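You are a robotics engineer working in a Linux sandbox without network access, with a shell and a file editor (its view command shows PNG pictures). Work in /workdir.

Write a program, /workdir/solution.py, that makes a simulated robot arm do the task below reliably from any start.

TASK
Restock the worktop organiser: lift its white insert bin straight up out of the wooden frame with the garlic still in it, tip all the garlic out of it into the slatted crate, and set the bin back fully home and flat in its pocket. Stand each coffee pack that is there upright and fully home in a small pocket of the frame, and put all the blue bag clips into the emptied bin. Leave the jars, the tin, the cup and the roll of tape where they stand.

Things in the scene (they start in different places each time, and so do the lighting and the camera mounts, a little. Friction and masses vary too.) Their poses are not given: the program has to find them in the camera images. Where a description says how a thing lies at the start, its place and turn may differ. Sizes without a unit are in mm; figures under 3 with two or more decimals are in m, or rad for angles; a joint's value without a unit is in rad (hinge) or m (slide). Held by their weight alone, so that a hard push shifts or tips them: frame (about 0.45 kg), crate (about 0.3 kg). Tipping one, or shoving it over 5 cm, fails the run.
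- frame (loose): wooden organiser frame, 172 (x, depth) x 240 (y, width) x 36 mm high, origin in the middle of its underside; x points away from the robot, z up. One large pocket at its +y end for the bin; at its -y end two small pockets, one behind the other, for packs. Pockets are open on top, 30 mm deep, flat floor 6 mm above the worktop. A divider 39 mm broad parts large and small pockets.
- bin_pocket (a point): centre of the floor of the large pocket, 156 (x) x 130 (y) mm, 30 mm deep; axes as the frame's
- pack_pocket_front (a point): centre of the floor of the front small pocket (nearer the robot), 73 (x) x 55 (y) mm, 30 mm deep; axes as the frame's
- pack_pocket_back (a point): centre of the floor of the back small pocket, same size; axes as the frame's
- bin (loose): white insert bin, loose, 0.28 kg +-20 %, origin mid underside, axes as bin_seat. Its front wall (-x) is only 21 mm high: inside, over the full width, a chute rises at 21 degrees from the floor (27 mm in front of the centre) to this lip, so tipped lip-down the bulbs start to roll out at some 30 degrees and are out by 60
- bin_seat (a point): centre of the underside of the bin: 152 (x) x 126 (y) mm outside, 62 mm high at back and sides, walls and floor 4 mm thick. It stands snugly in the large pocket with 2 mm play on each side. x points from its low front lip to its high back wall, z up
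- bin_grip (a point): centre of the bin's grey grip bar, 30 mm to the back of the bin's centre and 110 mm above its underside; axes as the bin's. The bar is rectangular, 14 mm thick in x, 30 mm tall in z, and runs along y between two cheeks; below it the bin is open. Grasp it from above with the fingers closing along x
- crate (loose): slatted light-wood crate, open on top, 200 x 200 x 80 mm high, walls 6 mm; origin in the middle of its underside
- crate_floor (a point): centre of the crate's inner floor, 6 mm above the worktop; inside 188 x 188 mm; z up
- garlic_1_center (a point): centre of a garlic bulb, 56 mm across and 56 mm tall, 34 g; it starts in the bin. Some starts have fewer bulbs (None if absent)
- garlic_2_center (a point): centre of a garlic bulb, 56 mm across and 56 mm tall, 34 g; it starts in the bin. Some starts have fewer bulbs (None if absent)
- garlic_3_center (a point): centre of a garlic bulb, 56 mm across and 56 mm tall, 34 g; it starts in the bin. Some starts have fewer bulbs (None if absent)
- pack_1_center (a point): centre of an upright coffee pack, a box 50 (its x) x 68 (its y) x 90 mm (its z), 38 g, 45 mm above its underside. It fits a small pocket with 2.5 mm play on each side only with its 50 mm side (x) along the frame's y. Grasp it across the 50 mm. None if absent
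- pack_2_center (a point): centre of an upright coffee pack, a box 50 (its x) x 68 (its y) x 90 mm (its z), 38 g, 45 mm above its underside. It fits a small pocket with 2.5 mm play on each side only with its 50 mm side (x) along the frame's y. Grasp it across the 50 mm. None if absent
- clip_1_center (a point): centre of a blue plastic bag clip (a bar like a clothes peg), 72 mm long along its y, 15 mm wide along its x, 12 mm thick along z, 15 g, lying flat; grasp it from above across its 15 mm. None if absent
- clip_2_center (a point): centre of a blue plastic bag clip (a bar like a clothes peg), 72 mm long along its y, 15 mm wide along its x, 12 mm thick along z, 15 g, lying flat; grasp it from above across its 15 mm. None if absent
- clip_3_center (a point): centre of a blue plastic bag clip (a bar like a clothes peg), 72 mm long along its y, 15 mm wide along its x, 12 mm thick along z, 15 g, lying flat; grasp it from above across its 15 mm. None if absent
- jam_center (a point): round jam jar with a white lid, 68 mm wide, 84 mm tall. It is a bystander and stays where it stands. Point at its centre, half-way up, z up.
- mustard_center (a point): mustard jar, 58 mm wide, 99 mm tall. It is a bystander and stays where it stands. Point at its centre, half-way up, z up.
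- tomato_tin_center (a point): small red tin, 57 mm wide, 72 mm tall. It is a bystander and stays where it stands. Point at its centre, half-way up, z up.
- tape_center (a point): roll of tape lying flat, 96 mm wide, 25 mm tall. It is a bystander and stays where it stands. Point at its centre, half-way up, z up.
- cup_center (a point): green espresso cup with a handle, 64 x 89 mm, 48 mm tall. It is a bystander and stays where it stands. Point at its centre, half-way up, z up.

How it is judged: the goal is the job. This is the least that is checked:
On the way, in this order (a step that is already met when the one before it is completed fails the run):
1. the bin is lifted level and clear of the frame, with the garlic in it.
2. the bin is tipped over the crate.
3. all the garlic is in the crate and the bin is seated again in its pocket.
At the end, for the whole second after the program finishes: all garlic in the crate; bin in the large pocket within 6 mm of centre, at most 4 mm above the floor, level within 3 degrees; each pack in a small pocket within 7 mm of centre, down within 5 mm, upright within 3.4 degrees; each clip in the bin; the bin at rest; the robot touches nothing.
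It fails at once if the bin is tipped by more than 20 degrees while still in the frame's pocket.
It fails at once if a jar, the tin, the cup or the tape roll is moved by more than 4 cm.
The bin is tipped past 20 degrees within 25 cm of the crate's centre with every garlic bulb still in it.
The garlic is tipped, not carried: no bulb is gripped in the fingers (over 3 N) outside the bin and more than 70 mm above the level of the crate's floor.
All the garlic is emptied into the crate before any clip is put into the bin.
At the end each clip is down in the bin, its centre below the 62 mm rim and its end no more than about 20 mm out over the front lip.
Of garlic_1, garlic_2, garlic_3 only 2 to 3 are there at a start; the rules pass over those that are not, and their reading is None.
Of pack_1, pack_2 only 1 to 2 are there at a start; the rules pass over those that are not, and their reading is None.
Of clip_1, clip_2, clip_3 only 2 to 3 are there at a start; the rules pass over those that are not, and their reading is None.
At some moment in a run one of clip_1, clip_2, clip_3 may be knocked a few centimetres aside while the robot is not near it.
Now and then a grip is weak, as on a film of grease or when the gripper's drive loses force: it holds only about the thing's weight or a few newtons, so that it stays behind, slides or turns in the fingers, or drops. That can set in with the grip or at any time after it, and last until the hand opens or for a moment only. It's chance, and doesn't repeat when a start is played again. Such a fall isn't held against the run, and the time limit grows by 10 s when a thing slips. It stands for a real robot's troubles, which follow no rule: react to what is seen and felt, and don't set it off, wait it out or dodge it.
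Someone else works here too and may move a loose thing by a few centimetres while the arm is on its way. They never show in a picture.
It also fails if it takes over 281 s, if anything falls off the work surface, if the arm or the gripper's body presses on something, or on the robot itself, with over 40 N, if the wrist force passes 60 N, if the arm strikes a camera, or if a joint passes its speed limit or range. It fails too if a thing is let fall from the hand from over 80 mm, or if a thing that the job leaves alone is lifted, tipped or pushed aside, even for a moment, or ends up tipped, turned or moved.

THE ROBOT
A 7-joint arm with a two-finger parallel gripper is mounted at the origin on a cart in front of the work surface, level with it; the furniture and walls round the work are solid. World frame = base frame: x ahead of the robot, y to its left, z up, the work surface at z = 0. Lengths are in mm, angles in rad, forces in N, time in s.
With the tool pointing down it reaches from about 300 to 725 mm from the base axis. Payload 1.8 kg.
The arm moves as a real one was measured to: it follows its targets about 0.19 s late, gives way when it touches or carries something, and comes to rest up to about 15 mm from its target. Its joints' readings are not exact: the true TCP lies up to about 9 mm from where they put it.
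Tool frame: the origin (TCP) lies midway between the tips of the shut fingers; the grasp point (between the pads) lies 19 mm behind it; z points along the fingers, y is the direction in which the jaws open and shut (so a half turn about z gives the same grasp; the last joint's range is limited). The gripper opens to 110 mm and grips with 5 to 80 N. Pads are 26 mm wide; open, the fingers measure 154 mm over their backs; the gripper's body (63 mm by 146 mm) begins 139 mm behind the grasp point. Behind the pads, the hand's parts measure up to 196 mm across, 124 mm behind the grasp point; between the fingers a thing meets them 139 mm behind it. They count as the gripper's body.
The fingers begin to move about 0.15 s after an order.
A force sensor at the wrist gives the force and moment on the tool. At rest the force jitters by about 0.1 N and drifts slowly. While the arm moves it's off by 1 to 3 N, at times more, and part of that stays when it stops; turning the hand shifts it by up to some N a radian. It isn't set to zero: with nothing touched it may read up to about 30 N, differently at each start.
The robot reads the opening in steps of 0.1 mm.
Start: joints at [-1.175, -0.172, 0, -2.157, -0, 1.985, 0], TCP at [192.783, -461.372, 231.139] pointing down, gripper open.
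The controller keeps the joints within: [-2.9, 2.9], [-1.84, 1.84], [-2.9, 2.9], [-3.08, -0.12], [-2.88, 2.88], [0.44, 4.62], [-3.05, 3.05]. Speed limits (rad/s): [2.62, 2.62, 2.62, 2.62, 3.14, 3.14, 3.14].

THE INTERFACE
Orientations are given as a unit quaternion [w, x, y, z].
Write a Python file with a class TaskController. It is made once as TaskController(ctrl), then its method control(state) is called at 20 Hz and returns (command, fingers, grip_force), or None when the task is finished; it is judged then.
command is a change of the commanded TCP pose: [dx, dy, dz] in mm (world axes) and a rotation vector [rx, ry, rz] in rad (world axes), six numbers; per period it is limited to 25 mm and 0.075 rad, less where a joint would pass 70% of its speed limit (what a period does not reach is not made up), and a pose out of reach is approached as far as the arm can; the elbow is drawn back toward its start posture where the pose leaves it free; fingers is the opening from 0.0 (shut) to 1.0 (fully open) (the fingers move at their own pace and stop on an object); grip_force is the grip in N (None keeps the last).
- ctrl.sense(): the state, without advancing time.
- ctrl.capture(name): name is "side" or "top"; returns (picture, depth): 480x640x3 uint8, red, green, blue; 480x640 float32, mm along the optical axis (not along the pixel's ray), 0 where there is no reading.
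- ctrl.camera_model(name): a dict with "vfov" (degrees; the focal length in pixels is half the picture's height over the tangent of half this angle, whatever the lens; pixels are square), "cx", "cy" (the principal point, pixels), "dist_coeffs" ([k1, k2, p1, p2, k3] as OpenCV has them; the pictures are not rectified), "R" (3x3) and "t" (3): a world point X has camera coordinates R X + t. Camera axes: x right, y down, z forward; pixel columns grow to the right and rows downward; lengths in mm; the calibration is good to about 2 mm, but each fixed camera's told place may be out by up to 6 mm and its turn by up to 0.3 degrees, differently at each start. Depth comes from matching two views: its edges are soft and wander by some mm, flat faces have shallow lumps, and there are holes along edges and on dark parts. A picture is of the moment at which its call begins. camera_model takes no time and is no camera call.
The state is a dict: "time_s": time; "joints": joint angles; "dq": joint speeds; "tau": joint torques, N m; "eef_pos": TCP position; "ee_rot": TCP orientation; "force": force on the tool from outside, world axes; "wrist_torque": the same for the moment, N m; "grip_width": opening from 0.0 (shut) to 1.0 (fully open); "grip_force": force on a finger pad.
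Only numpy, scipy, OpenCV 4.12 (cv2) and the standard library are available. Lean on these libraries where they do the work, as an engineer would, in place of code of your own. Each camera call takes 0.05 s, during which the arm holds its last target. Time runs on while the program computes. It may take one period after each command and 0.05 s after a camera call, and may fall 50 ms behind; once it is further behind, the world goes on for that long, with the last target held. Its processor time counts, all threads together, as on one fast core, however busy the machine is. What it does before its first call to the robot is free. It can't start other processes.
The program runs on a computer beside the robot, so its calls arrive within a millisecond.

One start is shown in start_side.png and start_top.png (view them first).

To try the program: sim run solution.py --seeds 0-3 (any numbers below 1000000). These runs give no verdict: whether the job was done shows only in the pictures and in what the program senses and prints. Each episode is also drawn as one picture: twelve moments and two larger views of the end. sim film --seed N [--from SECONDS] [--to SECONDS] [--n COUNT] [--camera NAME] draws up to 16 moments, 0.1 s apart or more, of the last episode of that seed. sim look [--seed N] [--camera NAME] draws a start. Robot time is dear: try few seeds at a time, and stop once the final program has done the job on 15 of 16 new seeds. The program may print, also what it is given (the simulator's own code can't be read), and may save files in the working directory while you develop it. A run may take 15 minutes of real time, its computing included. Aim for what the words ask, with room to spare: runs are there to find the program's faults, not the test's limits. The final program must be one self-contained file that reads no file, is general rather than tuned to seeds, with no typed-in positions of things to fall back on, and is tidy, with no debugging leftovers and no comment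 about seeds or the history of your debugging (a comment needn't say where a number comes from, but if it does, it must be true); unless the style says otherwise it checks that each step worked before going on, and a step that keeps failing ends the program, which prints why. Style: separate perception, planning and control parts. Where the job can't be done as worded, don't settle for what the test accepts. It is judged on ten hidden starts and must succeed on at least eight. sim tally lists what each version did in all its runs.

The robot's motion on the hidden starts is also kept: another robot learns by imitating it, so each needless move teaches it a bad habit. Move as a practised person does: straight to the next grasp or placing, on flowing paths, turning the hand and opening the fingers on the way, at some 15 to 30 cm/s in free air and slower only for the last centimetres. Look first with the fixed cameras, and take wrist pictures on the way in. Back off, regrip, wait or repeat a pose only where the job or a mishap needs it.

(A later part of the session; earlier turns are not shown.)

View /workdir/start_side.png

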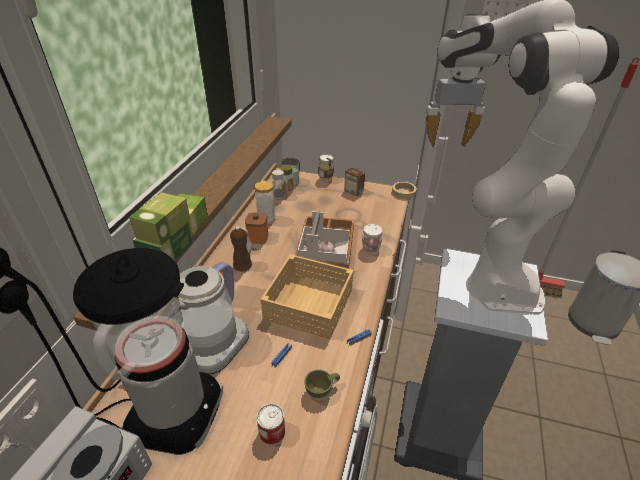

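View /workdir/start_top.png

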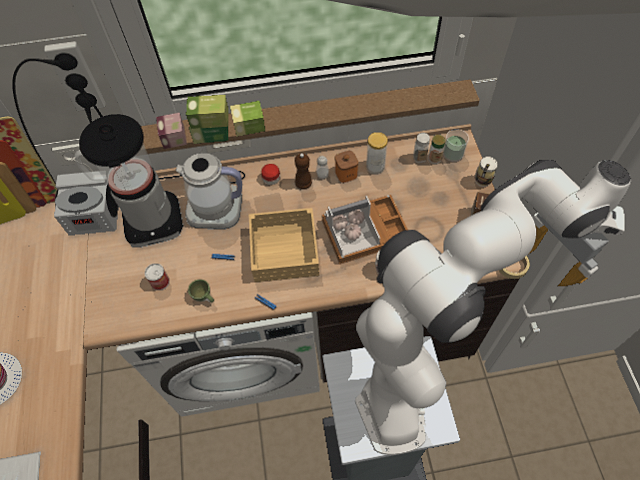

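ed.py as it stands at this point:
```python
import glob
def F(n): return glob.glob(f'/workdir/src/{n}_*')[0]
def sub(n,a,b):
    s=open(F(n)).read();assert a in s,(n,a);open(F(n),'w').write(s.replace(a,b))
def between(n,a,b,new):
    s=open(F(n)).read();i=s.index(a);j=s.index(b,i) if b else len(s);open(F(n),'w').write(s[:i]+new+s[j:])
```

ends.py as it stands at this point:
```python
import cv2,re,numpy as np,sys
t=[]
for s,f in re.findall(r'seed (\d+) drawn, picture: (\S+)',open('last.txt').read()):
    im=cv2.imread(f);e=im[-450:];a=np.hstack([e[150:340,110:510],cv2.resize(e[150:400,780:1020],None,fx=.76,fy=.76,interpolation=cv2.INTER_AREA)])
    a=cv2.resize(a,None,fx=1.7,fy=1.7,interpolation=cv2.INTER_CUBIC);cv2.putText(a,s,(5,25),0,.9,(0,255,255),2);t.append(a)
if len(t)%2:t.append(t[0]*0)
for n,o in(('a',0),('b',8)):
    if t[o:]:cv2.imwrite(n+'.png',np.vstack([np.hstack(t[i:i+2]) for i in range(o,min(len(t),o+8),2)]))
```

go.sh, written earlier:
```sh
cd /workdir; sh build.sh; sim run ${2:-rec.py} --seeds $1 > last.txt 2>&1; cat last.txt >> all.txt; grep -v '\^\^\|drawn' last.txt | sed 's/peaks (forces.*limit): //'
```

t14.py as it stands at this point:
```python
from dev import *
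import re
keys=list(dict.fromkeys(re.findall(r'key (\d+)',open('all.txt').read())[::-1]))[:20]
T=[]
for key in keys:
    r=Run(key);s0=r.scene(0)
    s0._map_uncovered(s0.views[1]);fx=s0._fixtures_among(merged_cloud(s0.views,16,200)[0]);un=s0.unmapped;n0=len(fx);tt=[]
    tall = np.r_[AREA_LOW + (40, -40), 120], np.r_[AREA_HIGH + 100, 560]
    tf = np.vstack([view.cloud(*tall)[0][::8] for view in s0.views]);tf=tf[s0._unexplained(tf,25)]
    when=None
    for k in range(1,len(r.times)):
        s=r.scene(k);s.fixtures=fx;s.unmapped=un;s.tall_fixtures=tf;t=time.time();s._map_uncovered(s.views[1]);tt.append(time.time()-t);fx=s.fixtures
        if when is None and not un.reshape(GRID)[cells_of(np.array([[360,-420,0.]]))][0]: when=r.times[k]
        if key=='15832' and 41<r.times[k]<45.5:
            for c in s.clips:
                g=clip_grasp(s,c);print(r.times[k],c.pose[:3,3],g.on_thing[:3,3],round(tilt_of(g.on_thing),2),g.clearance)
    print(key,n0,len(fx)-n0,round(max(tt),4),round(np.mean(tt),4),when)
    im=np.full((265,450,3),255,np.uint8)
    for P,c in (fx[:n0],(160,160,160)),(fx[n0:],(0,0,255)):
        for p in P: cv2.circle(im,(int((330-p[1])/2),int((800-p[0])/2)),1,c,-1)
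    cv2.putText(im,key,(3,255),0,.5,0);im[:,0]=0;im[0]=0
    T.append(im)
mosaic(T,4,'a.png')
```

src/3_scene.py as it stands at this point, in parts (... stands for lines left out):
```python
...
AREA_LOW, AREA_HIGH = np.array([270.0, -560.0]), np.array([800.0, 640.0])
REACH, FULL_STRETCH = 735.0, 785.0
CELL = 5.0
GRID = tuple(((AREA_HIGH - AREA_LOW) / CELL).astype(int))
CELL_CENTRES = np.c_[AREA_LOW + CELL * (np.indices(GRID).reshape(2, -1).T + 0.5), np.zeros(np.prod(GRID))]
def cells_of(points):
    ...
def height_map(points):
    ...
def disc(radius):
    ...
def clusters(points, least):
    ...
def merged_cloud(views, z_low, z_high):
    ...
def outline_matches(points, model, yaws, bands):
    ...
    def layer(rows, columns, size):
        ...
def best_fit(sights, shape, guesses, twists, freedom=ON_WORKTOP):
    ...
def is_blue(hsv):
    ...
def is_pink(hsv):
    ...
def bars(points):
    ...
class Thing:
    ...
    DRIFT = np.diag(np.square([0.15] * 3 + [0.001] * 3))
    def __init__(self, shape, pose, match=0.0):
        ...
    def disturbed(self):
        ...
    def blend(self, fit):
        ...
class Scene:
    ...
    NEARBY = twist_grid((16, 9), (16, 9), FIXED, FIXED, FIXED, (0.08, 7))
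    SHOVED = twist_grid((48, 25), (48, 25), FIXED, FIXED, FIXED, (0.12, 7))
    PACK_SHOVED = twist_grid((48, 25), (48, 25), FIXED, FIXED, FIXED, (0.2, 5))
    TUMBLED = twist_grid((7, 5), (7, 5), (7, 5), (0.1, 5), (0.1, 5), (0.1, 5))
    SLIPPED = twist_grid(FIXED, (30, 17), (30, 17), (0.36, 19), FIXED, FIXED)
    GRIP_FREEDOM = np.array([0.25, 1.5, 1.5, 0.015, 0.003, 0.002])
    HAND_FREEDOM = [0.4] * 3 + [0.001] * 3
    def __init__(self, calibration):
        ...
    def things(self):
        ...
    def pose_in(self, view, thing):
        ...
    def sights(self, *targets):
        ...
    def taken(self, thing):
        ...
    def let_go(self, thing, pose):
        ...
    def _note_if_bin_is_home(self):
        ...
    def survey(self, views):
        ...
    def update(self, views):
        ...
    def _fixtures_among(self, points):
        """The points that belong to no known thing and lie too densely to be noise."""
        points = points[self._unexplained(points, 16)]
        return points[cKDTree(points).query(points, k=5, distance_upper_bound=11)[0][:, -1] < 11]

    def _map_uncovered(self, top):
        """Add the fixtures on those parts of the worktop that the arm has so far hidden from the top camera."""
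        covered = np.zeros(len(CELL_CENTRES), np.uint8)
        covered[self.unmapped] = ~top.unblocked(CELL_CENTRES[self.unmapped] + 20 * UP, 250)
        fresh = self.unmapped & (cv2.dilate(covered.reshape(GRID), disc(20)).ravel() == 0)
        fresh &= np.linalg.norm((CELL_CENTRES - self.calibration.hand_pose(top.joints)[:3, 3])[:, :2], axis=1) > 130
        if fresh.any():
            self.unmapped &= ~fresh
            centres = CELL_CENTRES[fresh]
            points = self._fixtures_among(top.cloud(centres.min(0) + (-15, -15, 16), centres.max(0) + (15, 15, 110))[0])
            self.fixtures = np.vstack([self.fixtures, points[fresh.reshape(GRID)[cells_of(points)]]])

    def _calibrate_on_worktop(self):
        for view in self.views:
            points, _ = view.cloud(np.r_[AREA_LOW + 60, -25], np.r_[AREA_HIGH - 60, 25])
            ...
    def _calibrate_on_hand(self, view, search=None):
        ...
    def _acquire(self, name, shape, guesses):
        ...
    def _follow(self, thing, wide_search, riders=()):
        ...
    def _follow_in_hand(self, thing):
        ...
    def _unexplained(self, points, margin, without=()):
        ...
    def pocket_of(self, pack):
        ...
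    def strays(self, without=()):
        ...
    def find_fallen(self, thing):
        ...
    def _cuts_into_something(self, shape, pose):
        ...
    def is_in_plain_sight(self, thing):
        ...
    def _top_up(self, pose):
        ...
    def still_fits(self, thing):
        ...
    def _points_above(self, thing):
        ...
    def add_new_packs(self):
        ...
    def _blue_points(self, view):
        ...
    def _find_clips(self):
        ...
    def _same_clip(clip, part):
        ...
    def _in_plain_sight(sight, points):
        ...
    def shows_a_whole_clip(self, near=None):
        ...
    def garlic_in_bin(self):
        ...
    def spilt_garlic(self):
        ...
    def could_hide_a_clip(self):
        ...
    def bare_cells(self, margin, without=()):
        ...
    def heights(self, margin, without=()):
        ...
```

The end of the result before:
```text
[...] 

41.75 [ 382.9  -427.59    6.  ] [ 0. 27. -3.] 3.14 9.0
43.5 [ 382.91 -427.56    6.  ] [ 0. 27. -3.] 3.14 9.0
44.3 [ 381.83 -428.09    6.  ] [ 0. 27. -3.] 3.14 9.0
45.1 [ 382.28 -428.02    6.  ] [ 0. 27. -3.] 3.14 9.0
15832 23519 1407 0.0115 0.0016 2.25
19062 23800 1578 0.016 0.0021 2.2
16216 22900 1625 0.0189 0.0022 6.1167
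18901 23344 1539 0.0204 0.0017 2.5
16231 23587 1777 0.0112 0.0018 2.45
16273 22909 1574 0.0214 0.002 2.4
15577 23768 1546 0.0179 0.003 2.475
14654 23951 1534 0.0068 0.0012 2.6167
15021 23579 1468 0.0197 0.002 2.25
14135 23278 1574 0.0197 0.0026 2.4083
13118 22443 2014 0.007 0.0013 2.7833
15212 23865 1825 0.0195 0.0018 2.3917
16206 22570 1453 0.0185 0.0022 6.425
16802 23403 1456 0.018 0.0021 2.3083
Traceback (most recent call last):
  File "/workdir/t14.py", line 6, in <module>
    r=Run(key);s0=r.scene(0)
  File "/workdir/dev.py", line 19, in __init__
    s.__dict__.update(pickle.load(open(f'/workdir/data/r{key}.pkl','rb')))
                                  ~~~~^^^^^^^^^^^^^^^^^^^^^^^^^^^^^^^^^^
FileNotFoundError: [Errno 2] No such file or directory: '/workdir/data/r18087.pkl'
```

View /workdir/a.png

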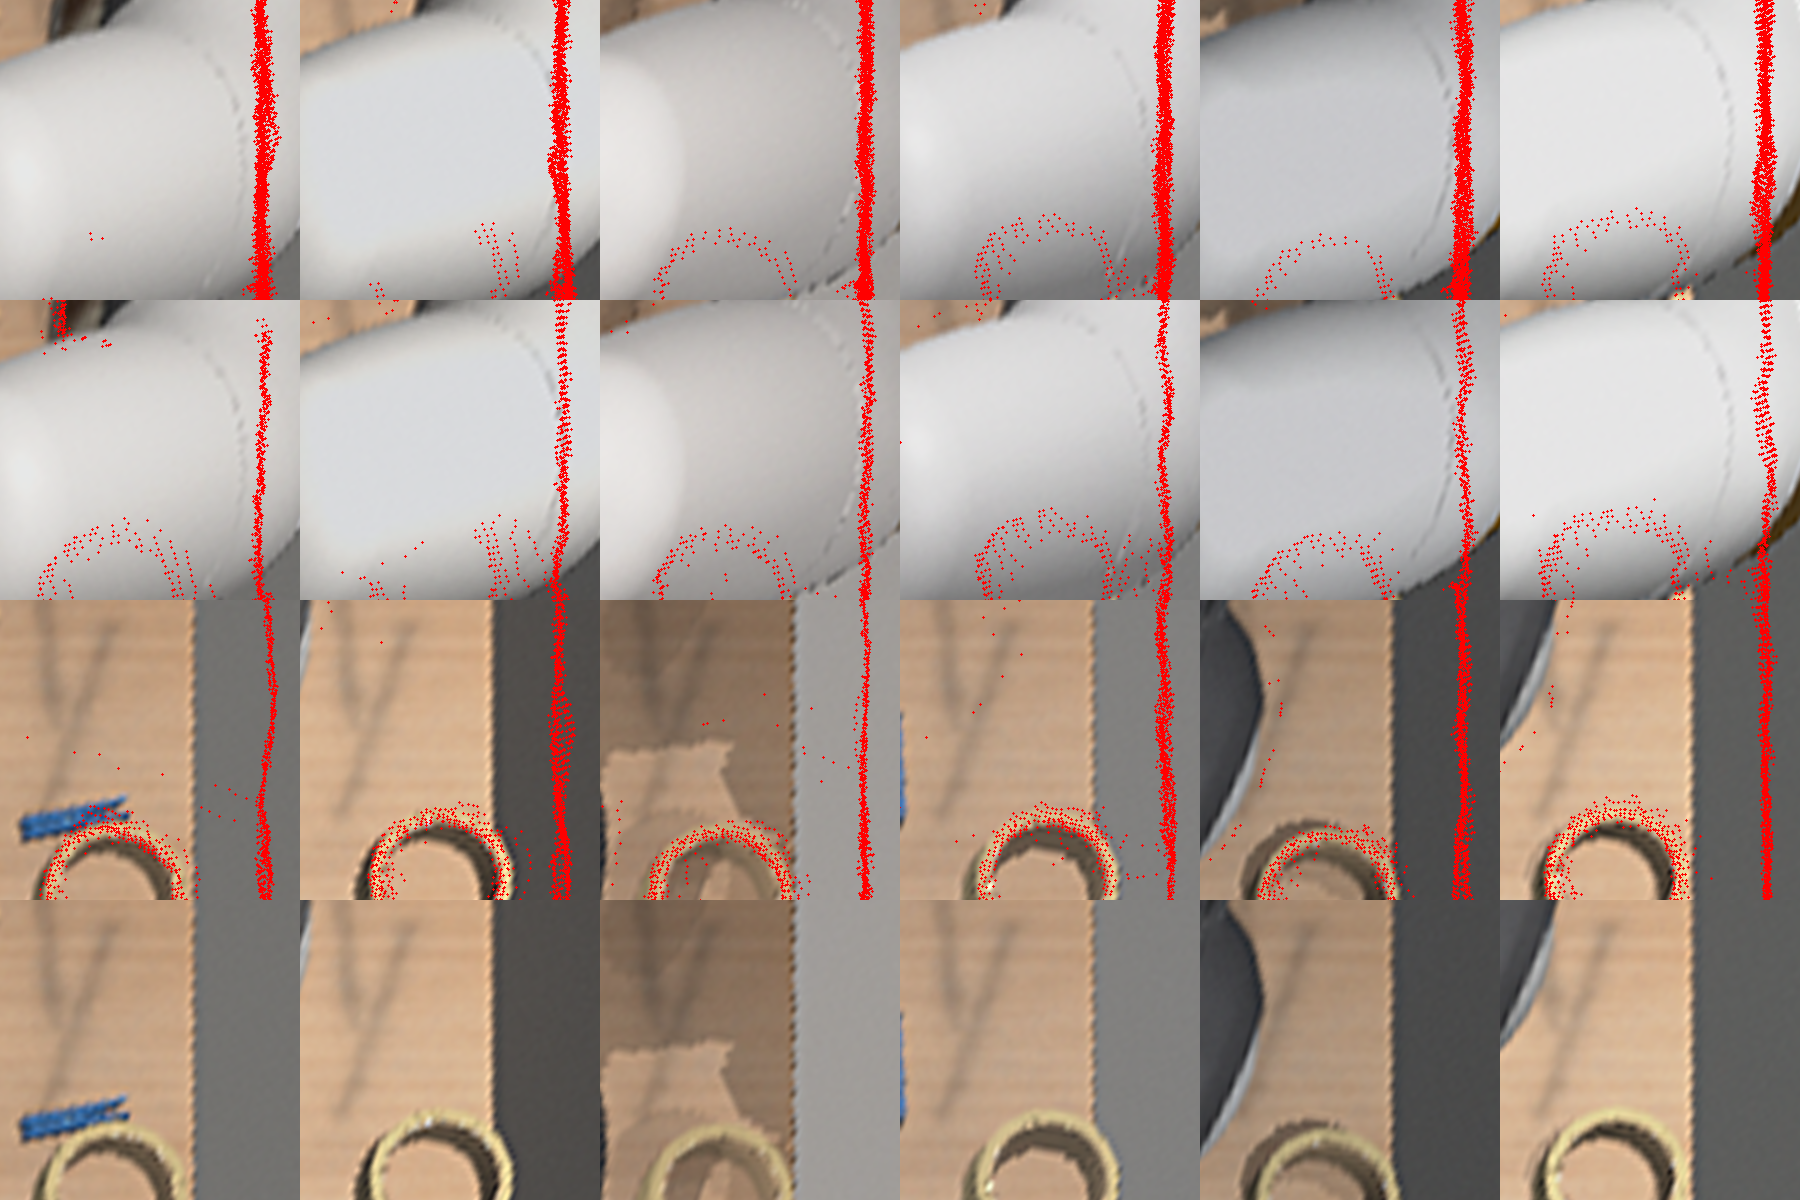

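```bash
cd /workdir && grep -c "_map_uncovered" src/3_scene.py; sed -i 's/\[::-1\]))\[:20\]/[::-1]))[:14]/' t14.py && python t14.py | tail -3
```

View /workdir/a.png

```text
2
15212 23865 1825 0.0187 0.0019 2.3917
16206 22570 1453 0.0185 0.0023 6.425
16802 23403 1456 0.0187 0.0024 2.3083
```

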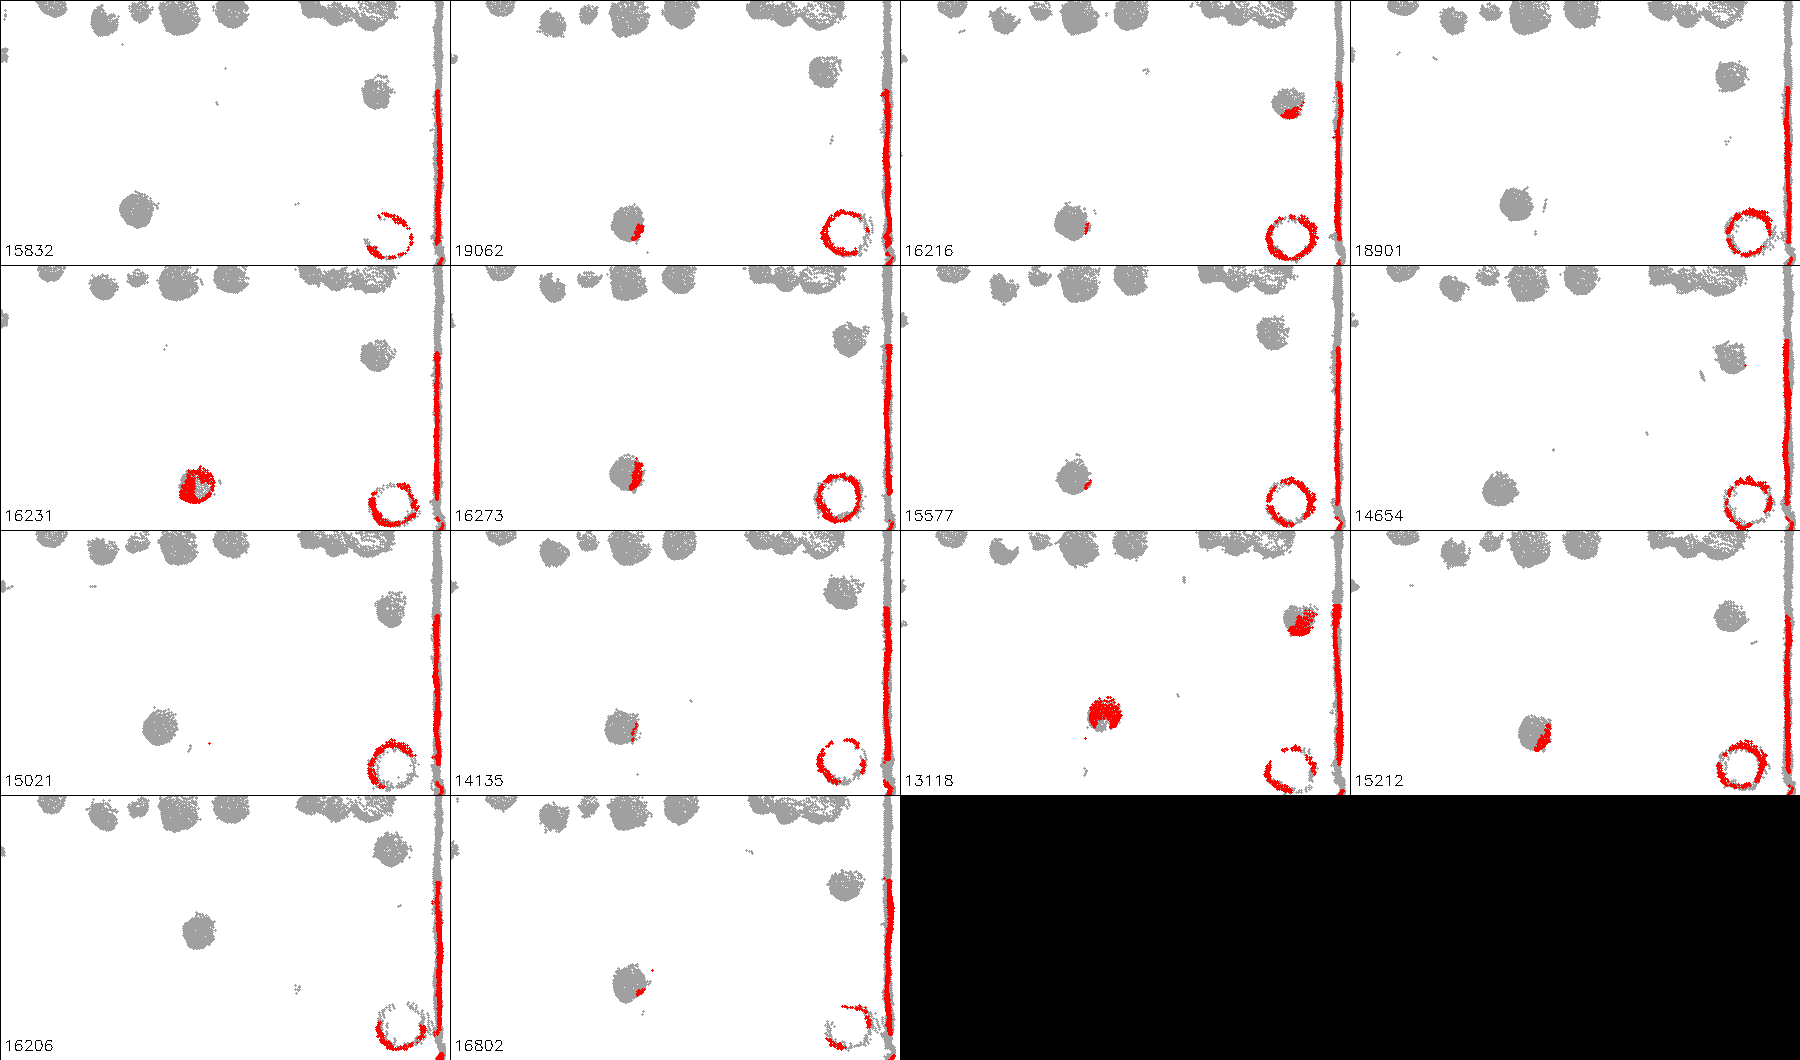

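```bash
cd /workdir && python - <<'E'
from ed import *
sub(3,'''            centres = CELL_CENTRES[fresh]
            points = self._fixtures_among(top.cloud(centres.min(0) + (-15, -15, 16), centres.max(0) + (15, 15, 110))[0])
''','''            centres = CELL_CENTRES[fresh]
            points, _ = top.cloud(centres.min(0) + (-15, -15, 11), centres.max(0) + (15, 15, 110))
            for clip in self.clips:
                points = points[CLIP.distance(clip.pose, points) > 6]
            points = self._fixtures_among(points)
            points[:, 2] = np.maximum(points[:, 2], 21)  # a thin rim, like the tape roll's, reads too low
''')
E
python t14.py | head -8
```

View /workdir/a.png

```text
41.75 [ 382.9  -427.59    6.  ] [ 0. 38. -1.] 2.94 5.946637162528191
43.5 [ 382.91 -427.56    6.  ] [ 0. 38. -1.] 2.94 5.959150456080021
44.3 [ 381.83 -428.09    6.  ] [ 0. 38.  1.] 2.74 9.0
45.1 [ 382.28 -428.02    6.  ] [ 0. 38. -1.] 2.94 5.7428869371112725
15832 23519 1676 0.0119 0.0015 2.25
19062 23800 1817 0.019 0.0023 2.2
16216 22900 1834 0.0223 0.0023 6.1167
18901 23344 1743 0.0247 0.0019 2.5
```

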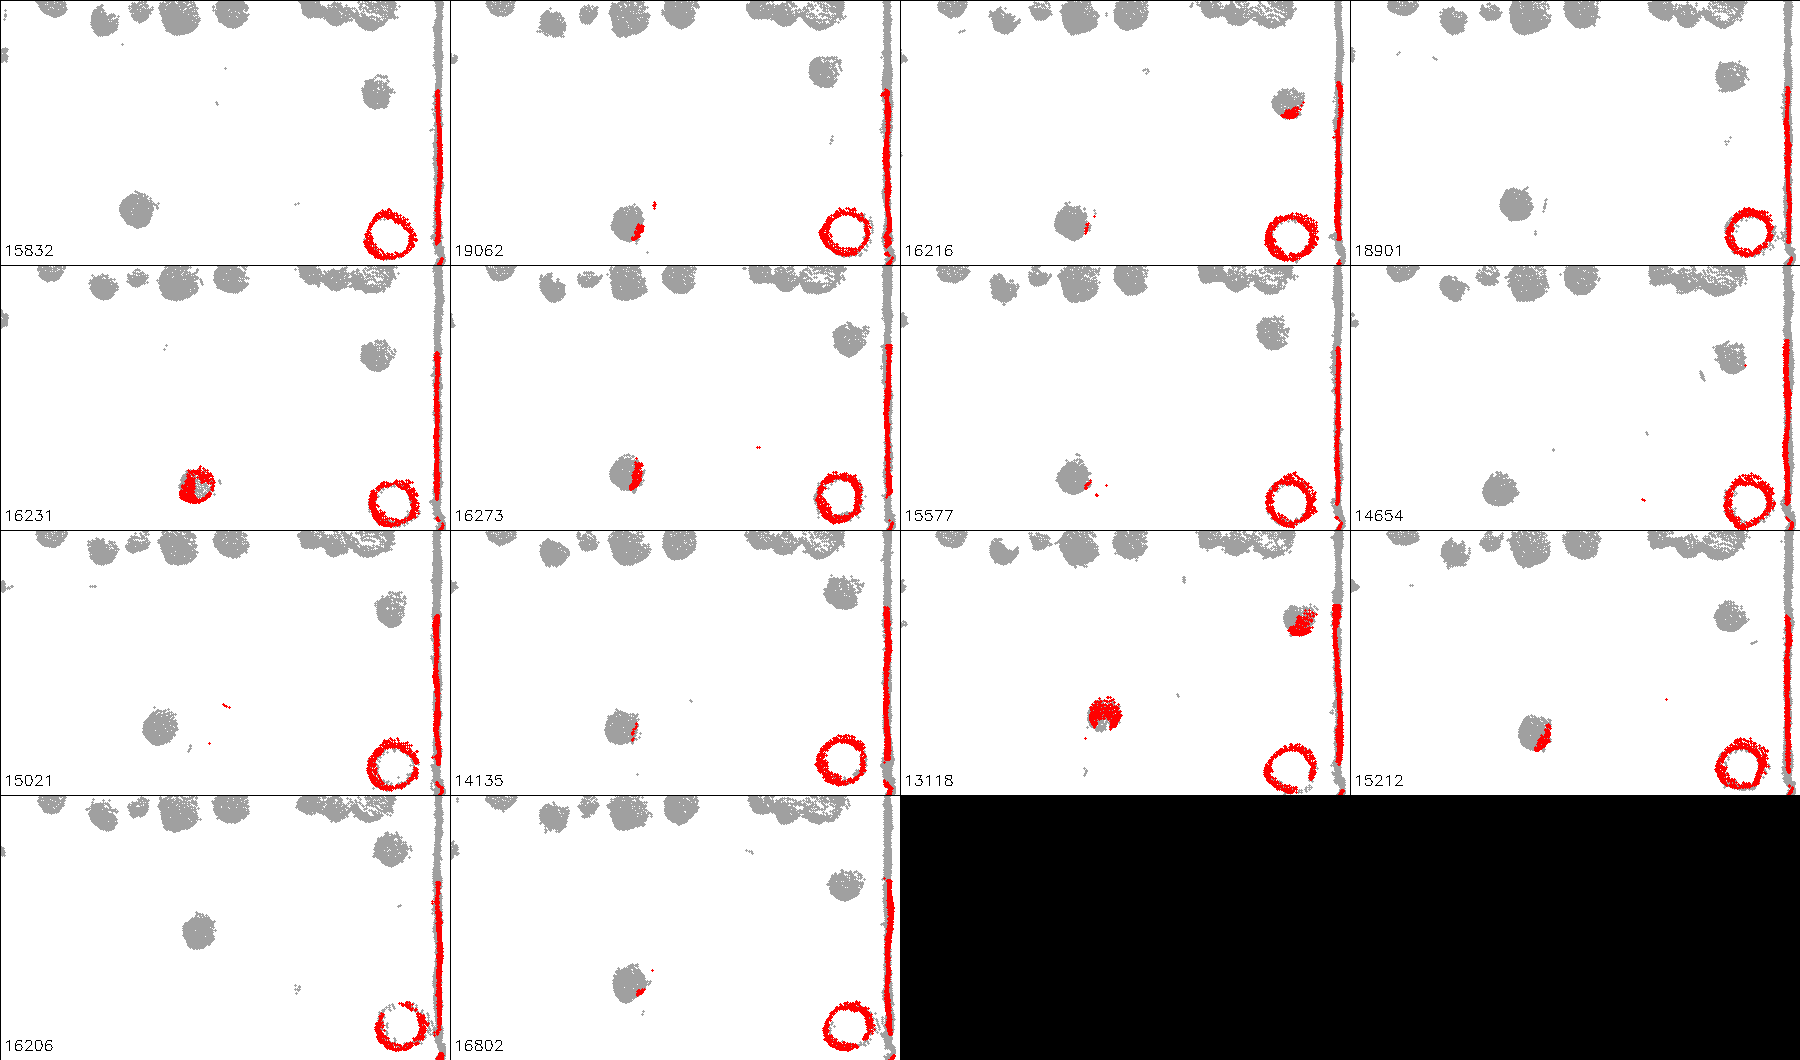

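```bash
cd /workdir && python - <<'E'
from ed import *
sub(3,'''        return points[cKDTree(points).query(points, k=5, distance_upper_bound=11)[0][:, -1] < 11]
''','''        points = points[cKDTree(points).query(points, k=5, distance_upper_bound=11)[0][:, -1] < 11]
        return points[[index for group in clusters(points, 8) for index in group]]
''')
E
python t14.py | head -6; sh go.sh 208,212 | grep -v "bin w"; sim tally | tail -2
```

```text
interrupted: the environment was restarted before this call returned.
```

Call bash:
```json
{"restart": true}
```

```bash
cd /workdir; md5sum solution.py v33.py; diff v33.py solution.py; grep -c "clusters(points, 8)" src/3_scene.py; cat last.txt | tail -30; timeout 20 sim tally | tail -4; nproc; pgrep -af "sim run"; ls -lt --time-style=full-iso pics | head -22
```

```text
0d2d1a28b5add1c08788e08203973838  solution.py
00dac7679fb121817edce4af4bf08881  v33.py
653c653
<         self.unseen = np.ones(len(CELL_CENTRES), bool)
---
>         self.unseen, self.unmapped = np.ones((2, len(CELL_CENTRES)), bool)
700,703c700
<         points, _ = merged_cloud(views, 16, 200)
<         points = points[self._unexplained(points, 16)]
<         crowded = cKDTree(points).query(points, k=5, distance_upper_bound=11)[0][:, -1] < 11
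<         self.fixtures = points[crowded]
---
>         self.fixtures = self._fixtures_among(merged_cloud(views, 16, 200)[0])
731a729
>         self._map_uncovered(views[1])
735a734,755
> 
>     def _fixtures_among(self, points):
>         """The points that belong to no known thing and lie too densely to be noise."""
>         points = points[self._unexplained(points, 16)]
>         points = points[cKDTree(points).query(points, k=5, distance_upper_bound=11)[0][:, -1] < 11]
>         return points[[index for group in clusters(points, 8) for index in group]]
> 
>     def _map_uncovered(self, top):
>         """Add the fixtures on those parts of the worktop that the arm has so far hidden from the top camera."""
>         covered = np.zeros(len(CELL_CENTRES), np.uint8)
>         covered[self.unmapped] = ~top.unblocked(CELL_CENTRES[self.unmapped] + 20 * UP, 250)
>         fresh = self.unmapped & (cv2.dilate(covered.reshape(GRID), disc(20)).ravel() == 0)
>         fresh &= np.linalg.norm((CELL_CENTRES - self.calibration.hand_pose(top.joints)[:3, 3])[:, :2], axis=1) > 130
>         if fresh.any():
>             self.unmapped &= ~fresh
>             centres = CELL_CENTRES[fresh]
>             points, _ = top.cloud(centres.min(0) + (-15, -15, 11), centres.max(0) + (15, 15, 110))
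>             for clip in self.clips:
>                 points = points[CLIP.distance(clip.pose, points) > 6]
>             points = self._fixtures_among(points)
>             points[:, 2] = np.maximum(points[:, 2], 21)  # a thin rim, like the tape roll's, reads too low
>             self.fixtures = np.vstack([self.fixtures, points[fresh.reshape(GRID)[cells_of(points)]]])
1
seed 208: ran (56.47 s, 0.92 s of it while the program computed)
  peaks (forces smoothed over 0.04 s; joint_speed as a share of its limit): {'wrist_N': 8.43, 'joint_speed': 0.51}; upsets: ['clip_1 knocked at 31.3 s']
  printed:
      5.7 got bin w11.7 at [625.7  80.9  92.8] frame [596.6  32.9] rel [-0.1 46.9  6. ] m0.00
      15.8 put bin w11.7 at [626.1  82.4  92.8] frame [596.5  33.5] rel [ 0. 47.  6.] m0.00
      20.2 got pack w47.8 at [380.9 429.8  59.4] frame [596.1  33.3] rel [-209.  401.   45.] m0.90
      25.4 put pack w49.0 at [556.3 -51.1  60.5] frame [596.2  33.3] rel [-41.5 -84.5  51. ] m0.90
      29.9 got pack w47.8 at [ 516.6 -441.3   59.2] frame [596.3  33.4] rel [ -89.2 -475.3   45. ] m0.93
      34.4 put pack w47.8 at [641.6 -50.6  65. ] frame [596.3  33.5] rel [ 41.5 -84.5  51. ] m0.93
      38.7 got clip w12.1 at [553.2 337.7   2.4] frame [596.3  33.8] rel [-37.7 304.8   6. ] m1.00
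      42.2 put clip w12.1 at [570.   64.3  25.7] frame [596.2  33.7] rel [-25.6  31.1  29.3] m1.00
      48.2 got clip w11.1 at [ 378.5 -400.3    4.4] frame [596.3  33.6] rel [-223.4 -457.5    6. ] m1.00
      53.1 put clip w8.7 at [543.3  96.2  31. ] frame [596.4  33.6] rel [-23.8  63.4  32.6] m1.00
    Done: 2 pack(s) and 2 clips put away
    key 15832
version 32, rec.py: 3 runs, on seeds 52,98,208; peak wrist force 15 N, highest fall 62 mm, largest shift of a thing to be left alone 9 mm
version 33, solution.py: 16 runs, on seeds 200-215; peak wrist force 11 N, highest fall 41 mm, largest shift of a thing to be left alone 10 mm
version 34, rec.py: 2 runs, on seeds 208,212; peak wrist force 8 N, highest fall 11 mm, largest shift of a thing to be left alone 0 mm
The program as it stands hasn't run.
4
total 211216
-rw-r--r-- 1 agent agent 1028419 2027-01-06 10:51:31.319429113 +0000 film_214_208.png
-rw-r--r-- 1 agent agent  969612 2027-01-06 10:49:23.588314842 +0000 film_213_215.png
-rw-r--r-- 1 agent agent 1055883 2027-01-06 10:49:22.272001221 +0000 film_213_214.png
-rw-r--r-- 1 agent agent 1051699 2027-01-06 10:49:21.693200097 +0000 film_213_213.png
-rw-r--r-- 1 agent agent  951454 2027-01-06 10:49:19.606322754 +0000 film_213_212.png
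-rw-r--r-- 1 agent agent 1013231 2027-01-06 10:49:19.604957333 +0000 film_213_211.png
-rw-r--r-- 1 agent agent 1043632 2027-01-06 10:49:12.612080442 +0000 film_213_210.png
-rw-r--r-- 1 agent agent  990118 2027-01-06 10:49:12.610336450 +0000 film_213_209.png
-rw-r--r-- 1 agent agent 1032889 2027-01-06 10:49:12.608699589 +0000 film_213_208.png
-rw-r--r-- 1 agent agent 1057017 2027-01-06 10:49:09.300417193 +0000 film_213_207.png
-rw-r--r-- 1 agent agent  988547 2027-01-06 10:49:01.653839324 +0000 film_213_206.png
-rw-r--r-- 1 agent agent 1027224 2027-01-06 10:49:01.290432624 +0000 film_213_205.png
-rw-r--r-- 1 agent agent 1036477 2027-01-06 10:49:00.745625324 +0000 film_213_204.png
-rw-r--r-- 1 agent agent 1034126 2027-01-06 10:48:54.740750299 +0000 film_213_203.png
-rw-r--r-- 1 agent agent  995077 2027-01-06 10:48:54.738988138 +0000 film_213_202.png
-rw-r--r-- 1 agent agent 1073233 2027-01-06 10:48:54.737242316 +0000 film_213_201.png
-rw-r--r-- 1 agent agent 1067164 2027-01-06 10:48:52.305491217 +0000 film_213_200.png
-rw-r--r-- 1 agent agent 1029800 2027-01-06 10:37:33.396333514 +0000 film_197_98.png
-rw-r--r-- 1 agent agent 1072551 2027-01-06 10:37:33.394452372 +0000 film_197_52.png
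-rw-r--r-- 1 agent agent 1032693 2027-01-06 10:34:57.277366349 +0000 film_195_112.png
-rw-r--r-- 1 agent agent  997364 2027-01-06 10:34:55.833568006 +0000 film_195_111.png
```

```bash
cd /workdir && cp solution.py v35.py
(setsid timeout 750 sh -c 'sim run solution.py --seeds 300-307 > f1.txt 2>&1; touch f1.done; sim run solution.py --seeds 308-311 > f2.txt 2>&1; touch f2.done; sim run solution.py --seeds 312-315 > f3.txt 2>&1; touch f3.done' >/dev/null 2>&1 &)
python -m pyflakes solution.py; awk 'length>120' solution.py | wc -l; grep -n -i "seed\|debug\|DBG\|open(\|pickle\|imwrite" solution.py; grep -n "print(\|^import\|^from" solution.py
for i in $(seq 420); do [ -e f1.done ] && break; sleep 1; done; grep -v '\^\^\|drawn' f1.txt | sed 's/peaks (forces.*limit): //'; timeout 10 sim tally | tail -1; rm -f a.png; cp f1.txt last.txt; timeout 20 python ends.py
```

View /workdir/a.png

```text
0
1180:    def is_open(pose):
1197:            if is_open(goal) and (lean <= 1 or is_open(handier(scene, goal, next_hold))):
7:from collections import deque, namedtuple
8:from copy import copy
9:from functools import lru_cache
10:from itertools import product
12:import cv2
13:import numpy as np
14:from scipy import ndimage
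15:from scipy.spatial import ConvexHull, cKDTree
16:from scipy.spatial.transform import Rotation
1714:            print(f"It stopped {height():.0f} mm above the pocket's floor; lifting it to look again")
1722:        print(f"Caught on the rim at {arm.clock:.1f} s; easing it in")
1757:                    print(f"Done: {len(self.scene.packs)} pack(s) and {self.clips_binned} clips put away")
1761:                print(f"Mishap at {self.arm.clock:.1f} s: {mishap}")
1904:            print(f"Stopped: {failure}")
The program as it stands hasn't run.
grep: f1.txt: No such file or directory
cp: cannot stat 'f1.txt': No such file or directory
```

```text
The path /workdir/a.png does not exist. Please provide a valid path.
```

```bash
cd /workdir; timeout 210 sim run solution.py --seeds 300-303 > f1.txt 2>&1; grep -v '\^\^\|drawn' f1.txt | sed 's/peaks (forces.*limit): //'; timeout 10 sim tally | tail -1; cp f1.txt last.txt; timeout 15 python ends.py
```

View /workdir/a.png

```text
seed 300: ran (68.52 s, 0.57 s of it while the program computed)
  {'wrist_N': 7.08, 'joint_speed': 0.5}; upsets: ['crate was moved 15 mm at 7.0 s']
  printed:
    Mishap at 39.0 s: the grip gave way
    Mishap at 48.5 s: the grip gave way
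    Mishap at 59.3 s: the grip gave way
    Done: 2 pack(s) and 3 clips put away
seed 301: ran (52.51 s, 0.61 s of it while the program computed)
  {'wrist_N': 7.25, 'joint_speed': 0.5}; upsets: ['crate was moved 23 mm at 6.7 s']
  printed:
    Done: 2 pack(s) and 2 clips put away
seed 302: ran (43.99 s, 0.54 s of it while the program computed)
  {'wrist_N': 7.04, 'joint_speed': 0.52}; upsets: ['crate was moved 35 mm at 4.1 s']
  printed:
    Done: 1 pack(s) and 2 clips put away
seed 303: ran (49.58 s, 0.53 s of it while the program computed)
  {'wrist_N': 6.69, 'joint_speed': 0.53}
  printed:
    Done: 1 pack(s) and 2 clips put away
4 run
version 35, solution.py as it stands: 4 runs, on seeds 300-303; peak wrist force 7 N, highest fall 57 mm, largest shift of a thing to be left alone 0 mm
```

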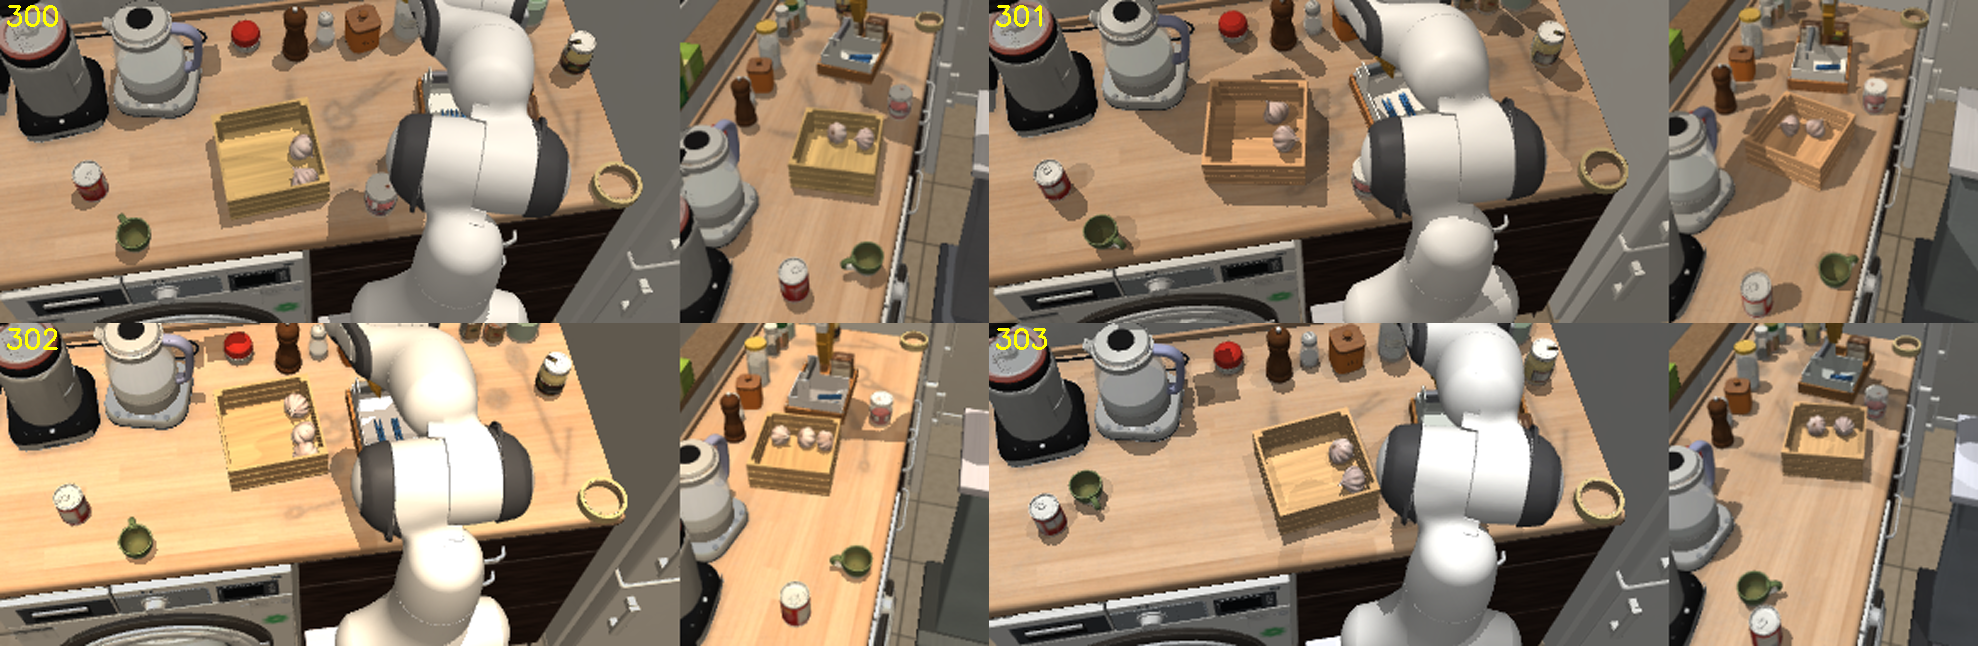

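```bash
cd /workdir && timeout 245 sim run solution.py --seeds 304-307 > f2.txt 2>&1; grep -v '\^\^\|drawn' f2.txt | sed 's/peaks (forces.*limit): //'; timeout 8 sim tally | tail -1; cmp solution.py v35.py && echo unchanged; rm -f a.png; cp f2.txt last.txt; timeout 10 python ends.py
```

View /workdir/a.png

```text
seed 304: ran (42.78 s, 0.53 s of it while the program computed)
  {'wrist_N': 9.03, 'joint_speed': 0.49}
  printed:
    Done: 1 pack(s) and 2 clips put away
seed 305: ran (58.33 s, 0.58 s of it while the program computed)
  {'wrist_N': 7.81, 'joint_speed': 0.55}; upsets: ['crate was moved 32 mm at 3.1 s', 'clip_1 knocked at 18.1 s']
  printed:
    Mishap at 38.0 s: the grip gave way
    Mishap at 38.2 s: it slipped out of the fingers
    Done: 2 pack(s) and 2 clips put away
seed 306: ran (47.66 s, 0.51 s of it while the program computed)
  {'wrist_N': 7.06, 'joint_speed': 0.49}; upsets: ['crate was moved 31 mm at 7.7 s']
  printed:
    Mishap at 5.1 s: the grip gave way
    Mishap at 20.5 s: the grip gave way
    Done: 1 pack(s) and 2 clips put away
seed 307: ran (50.64 s, 0.54 s of it while the program computed)
  {'wrist_N': 8.78, 'joint_speed': 0.46}
  printed:
    Done: 1 pack(s) and 3 clips put away
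4 run
version 35, solution.py as it stands: 8 runs, on seeds 300-307; peak wrist force 9 N, highest fall 57 mm, largest shift of a thing to be left alone 0 mm
unchanged
```

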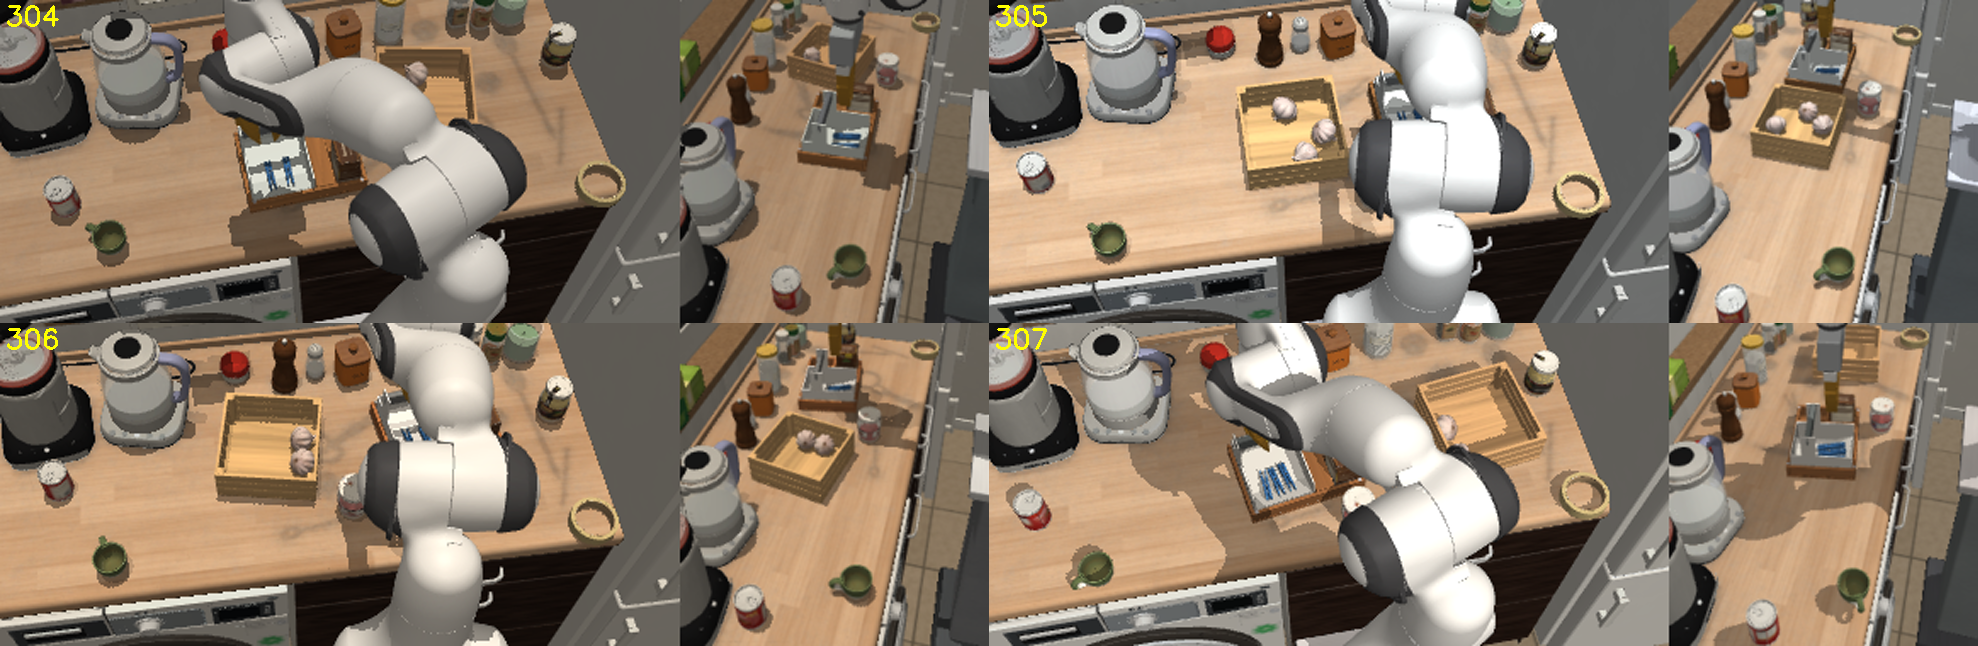

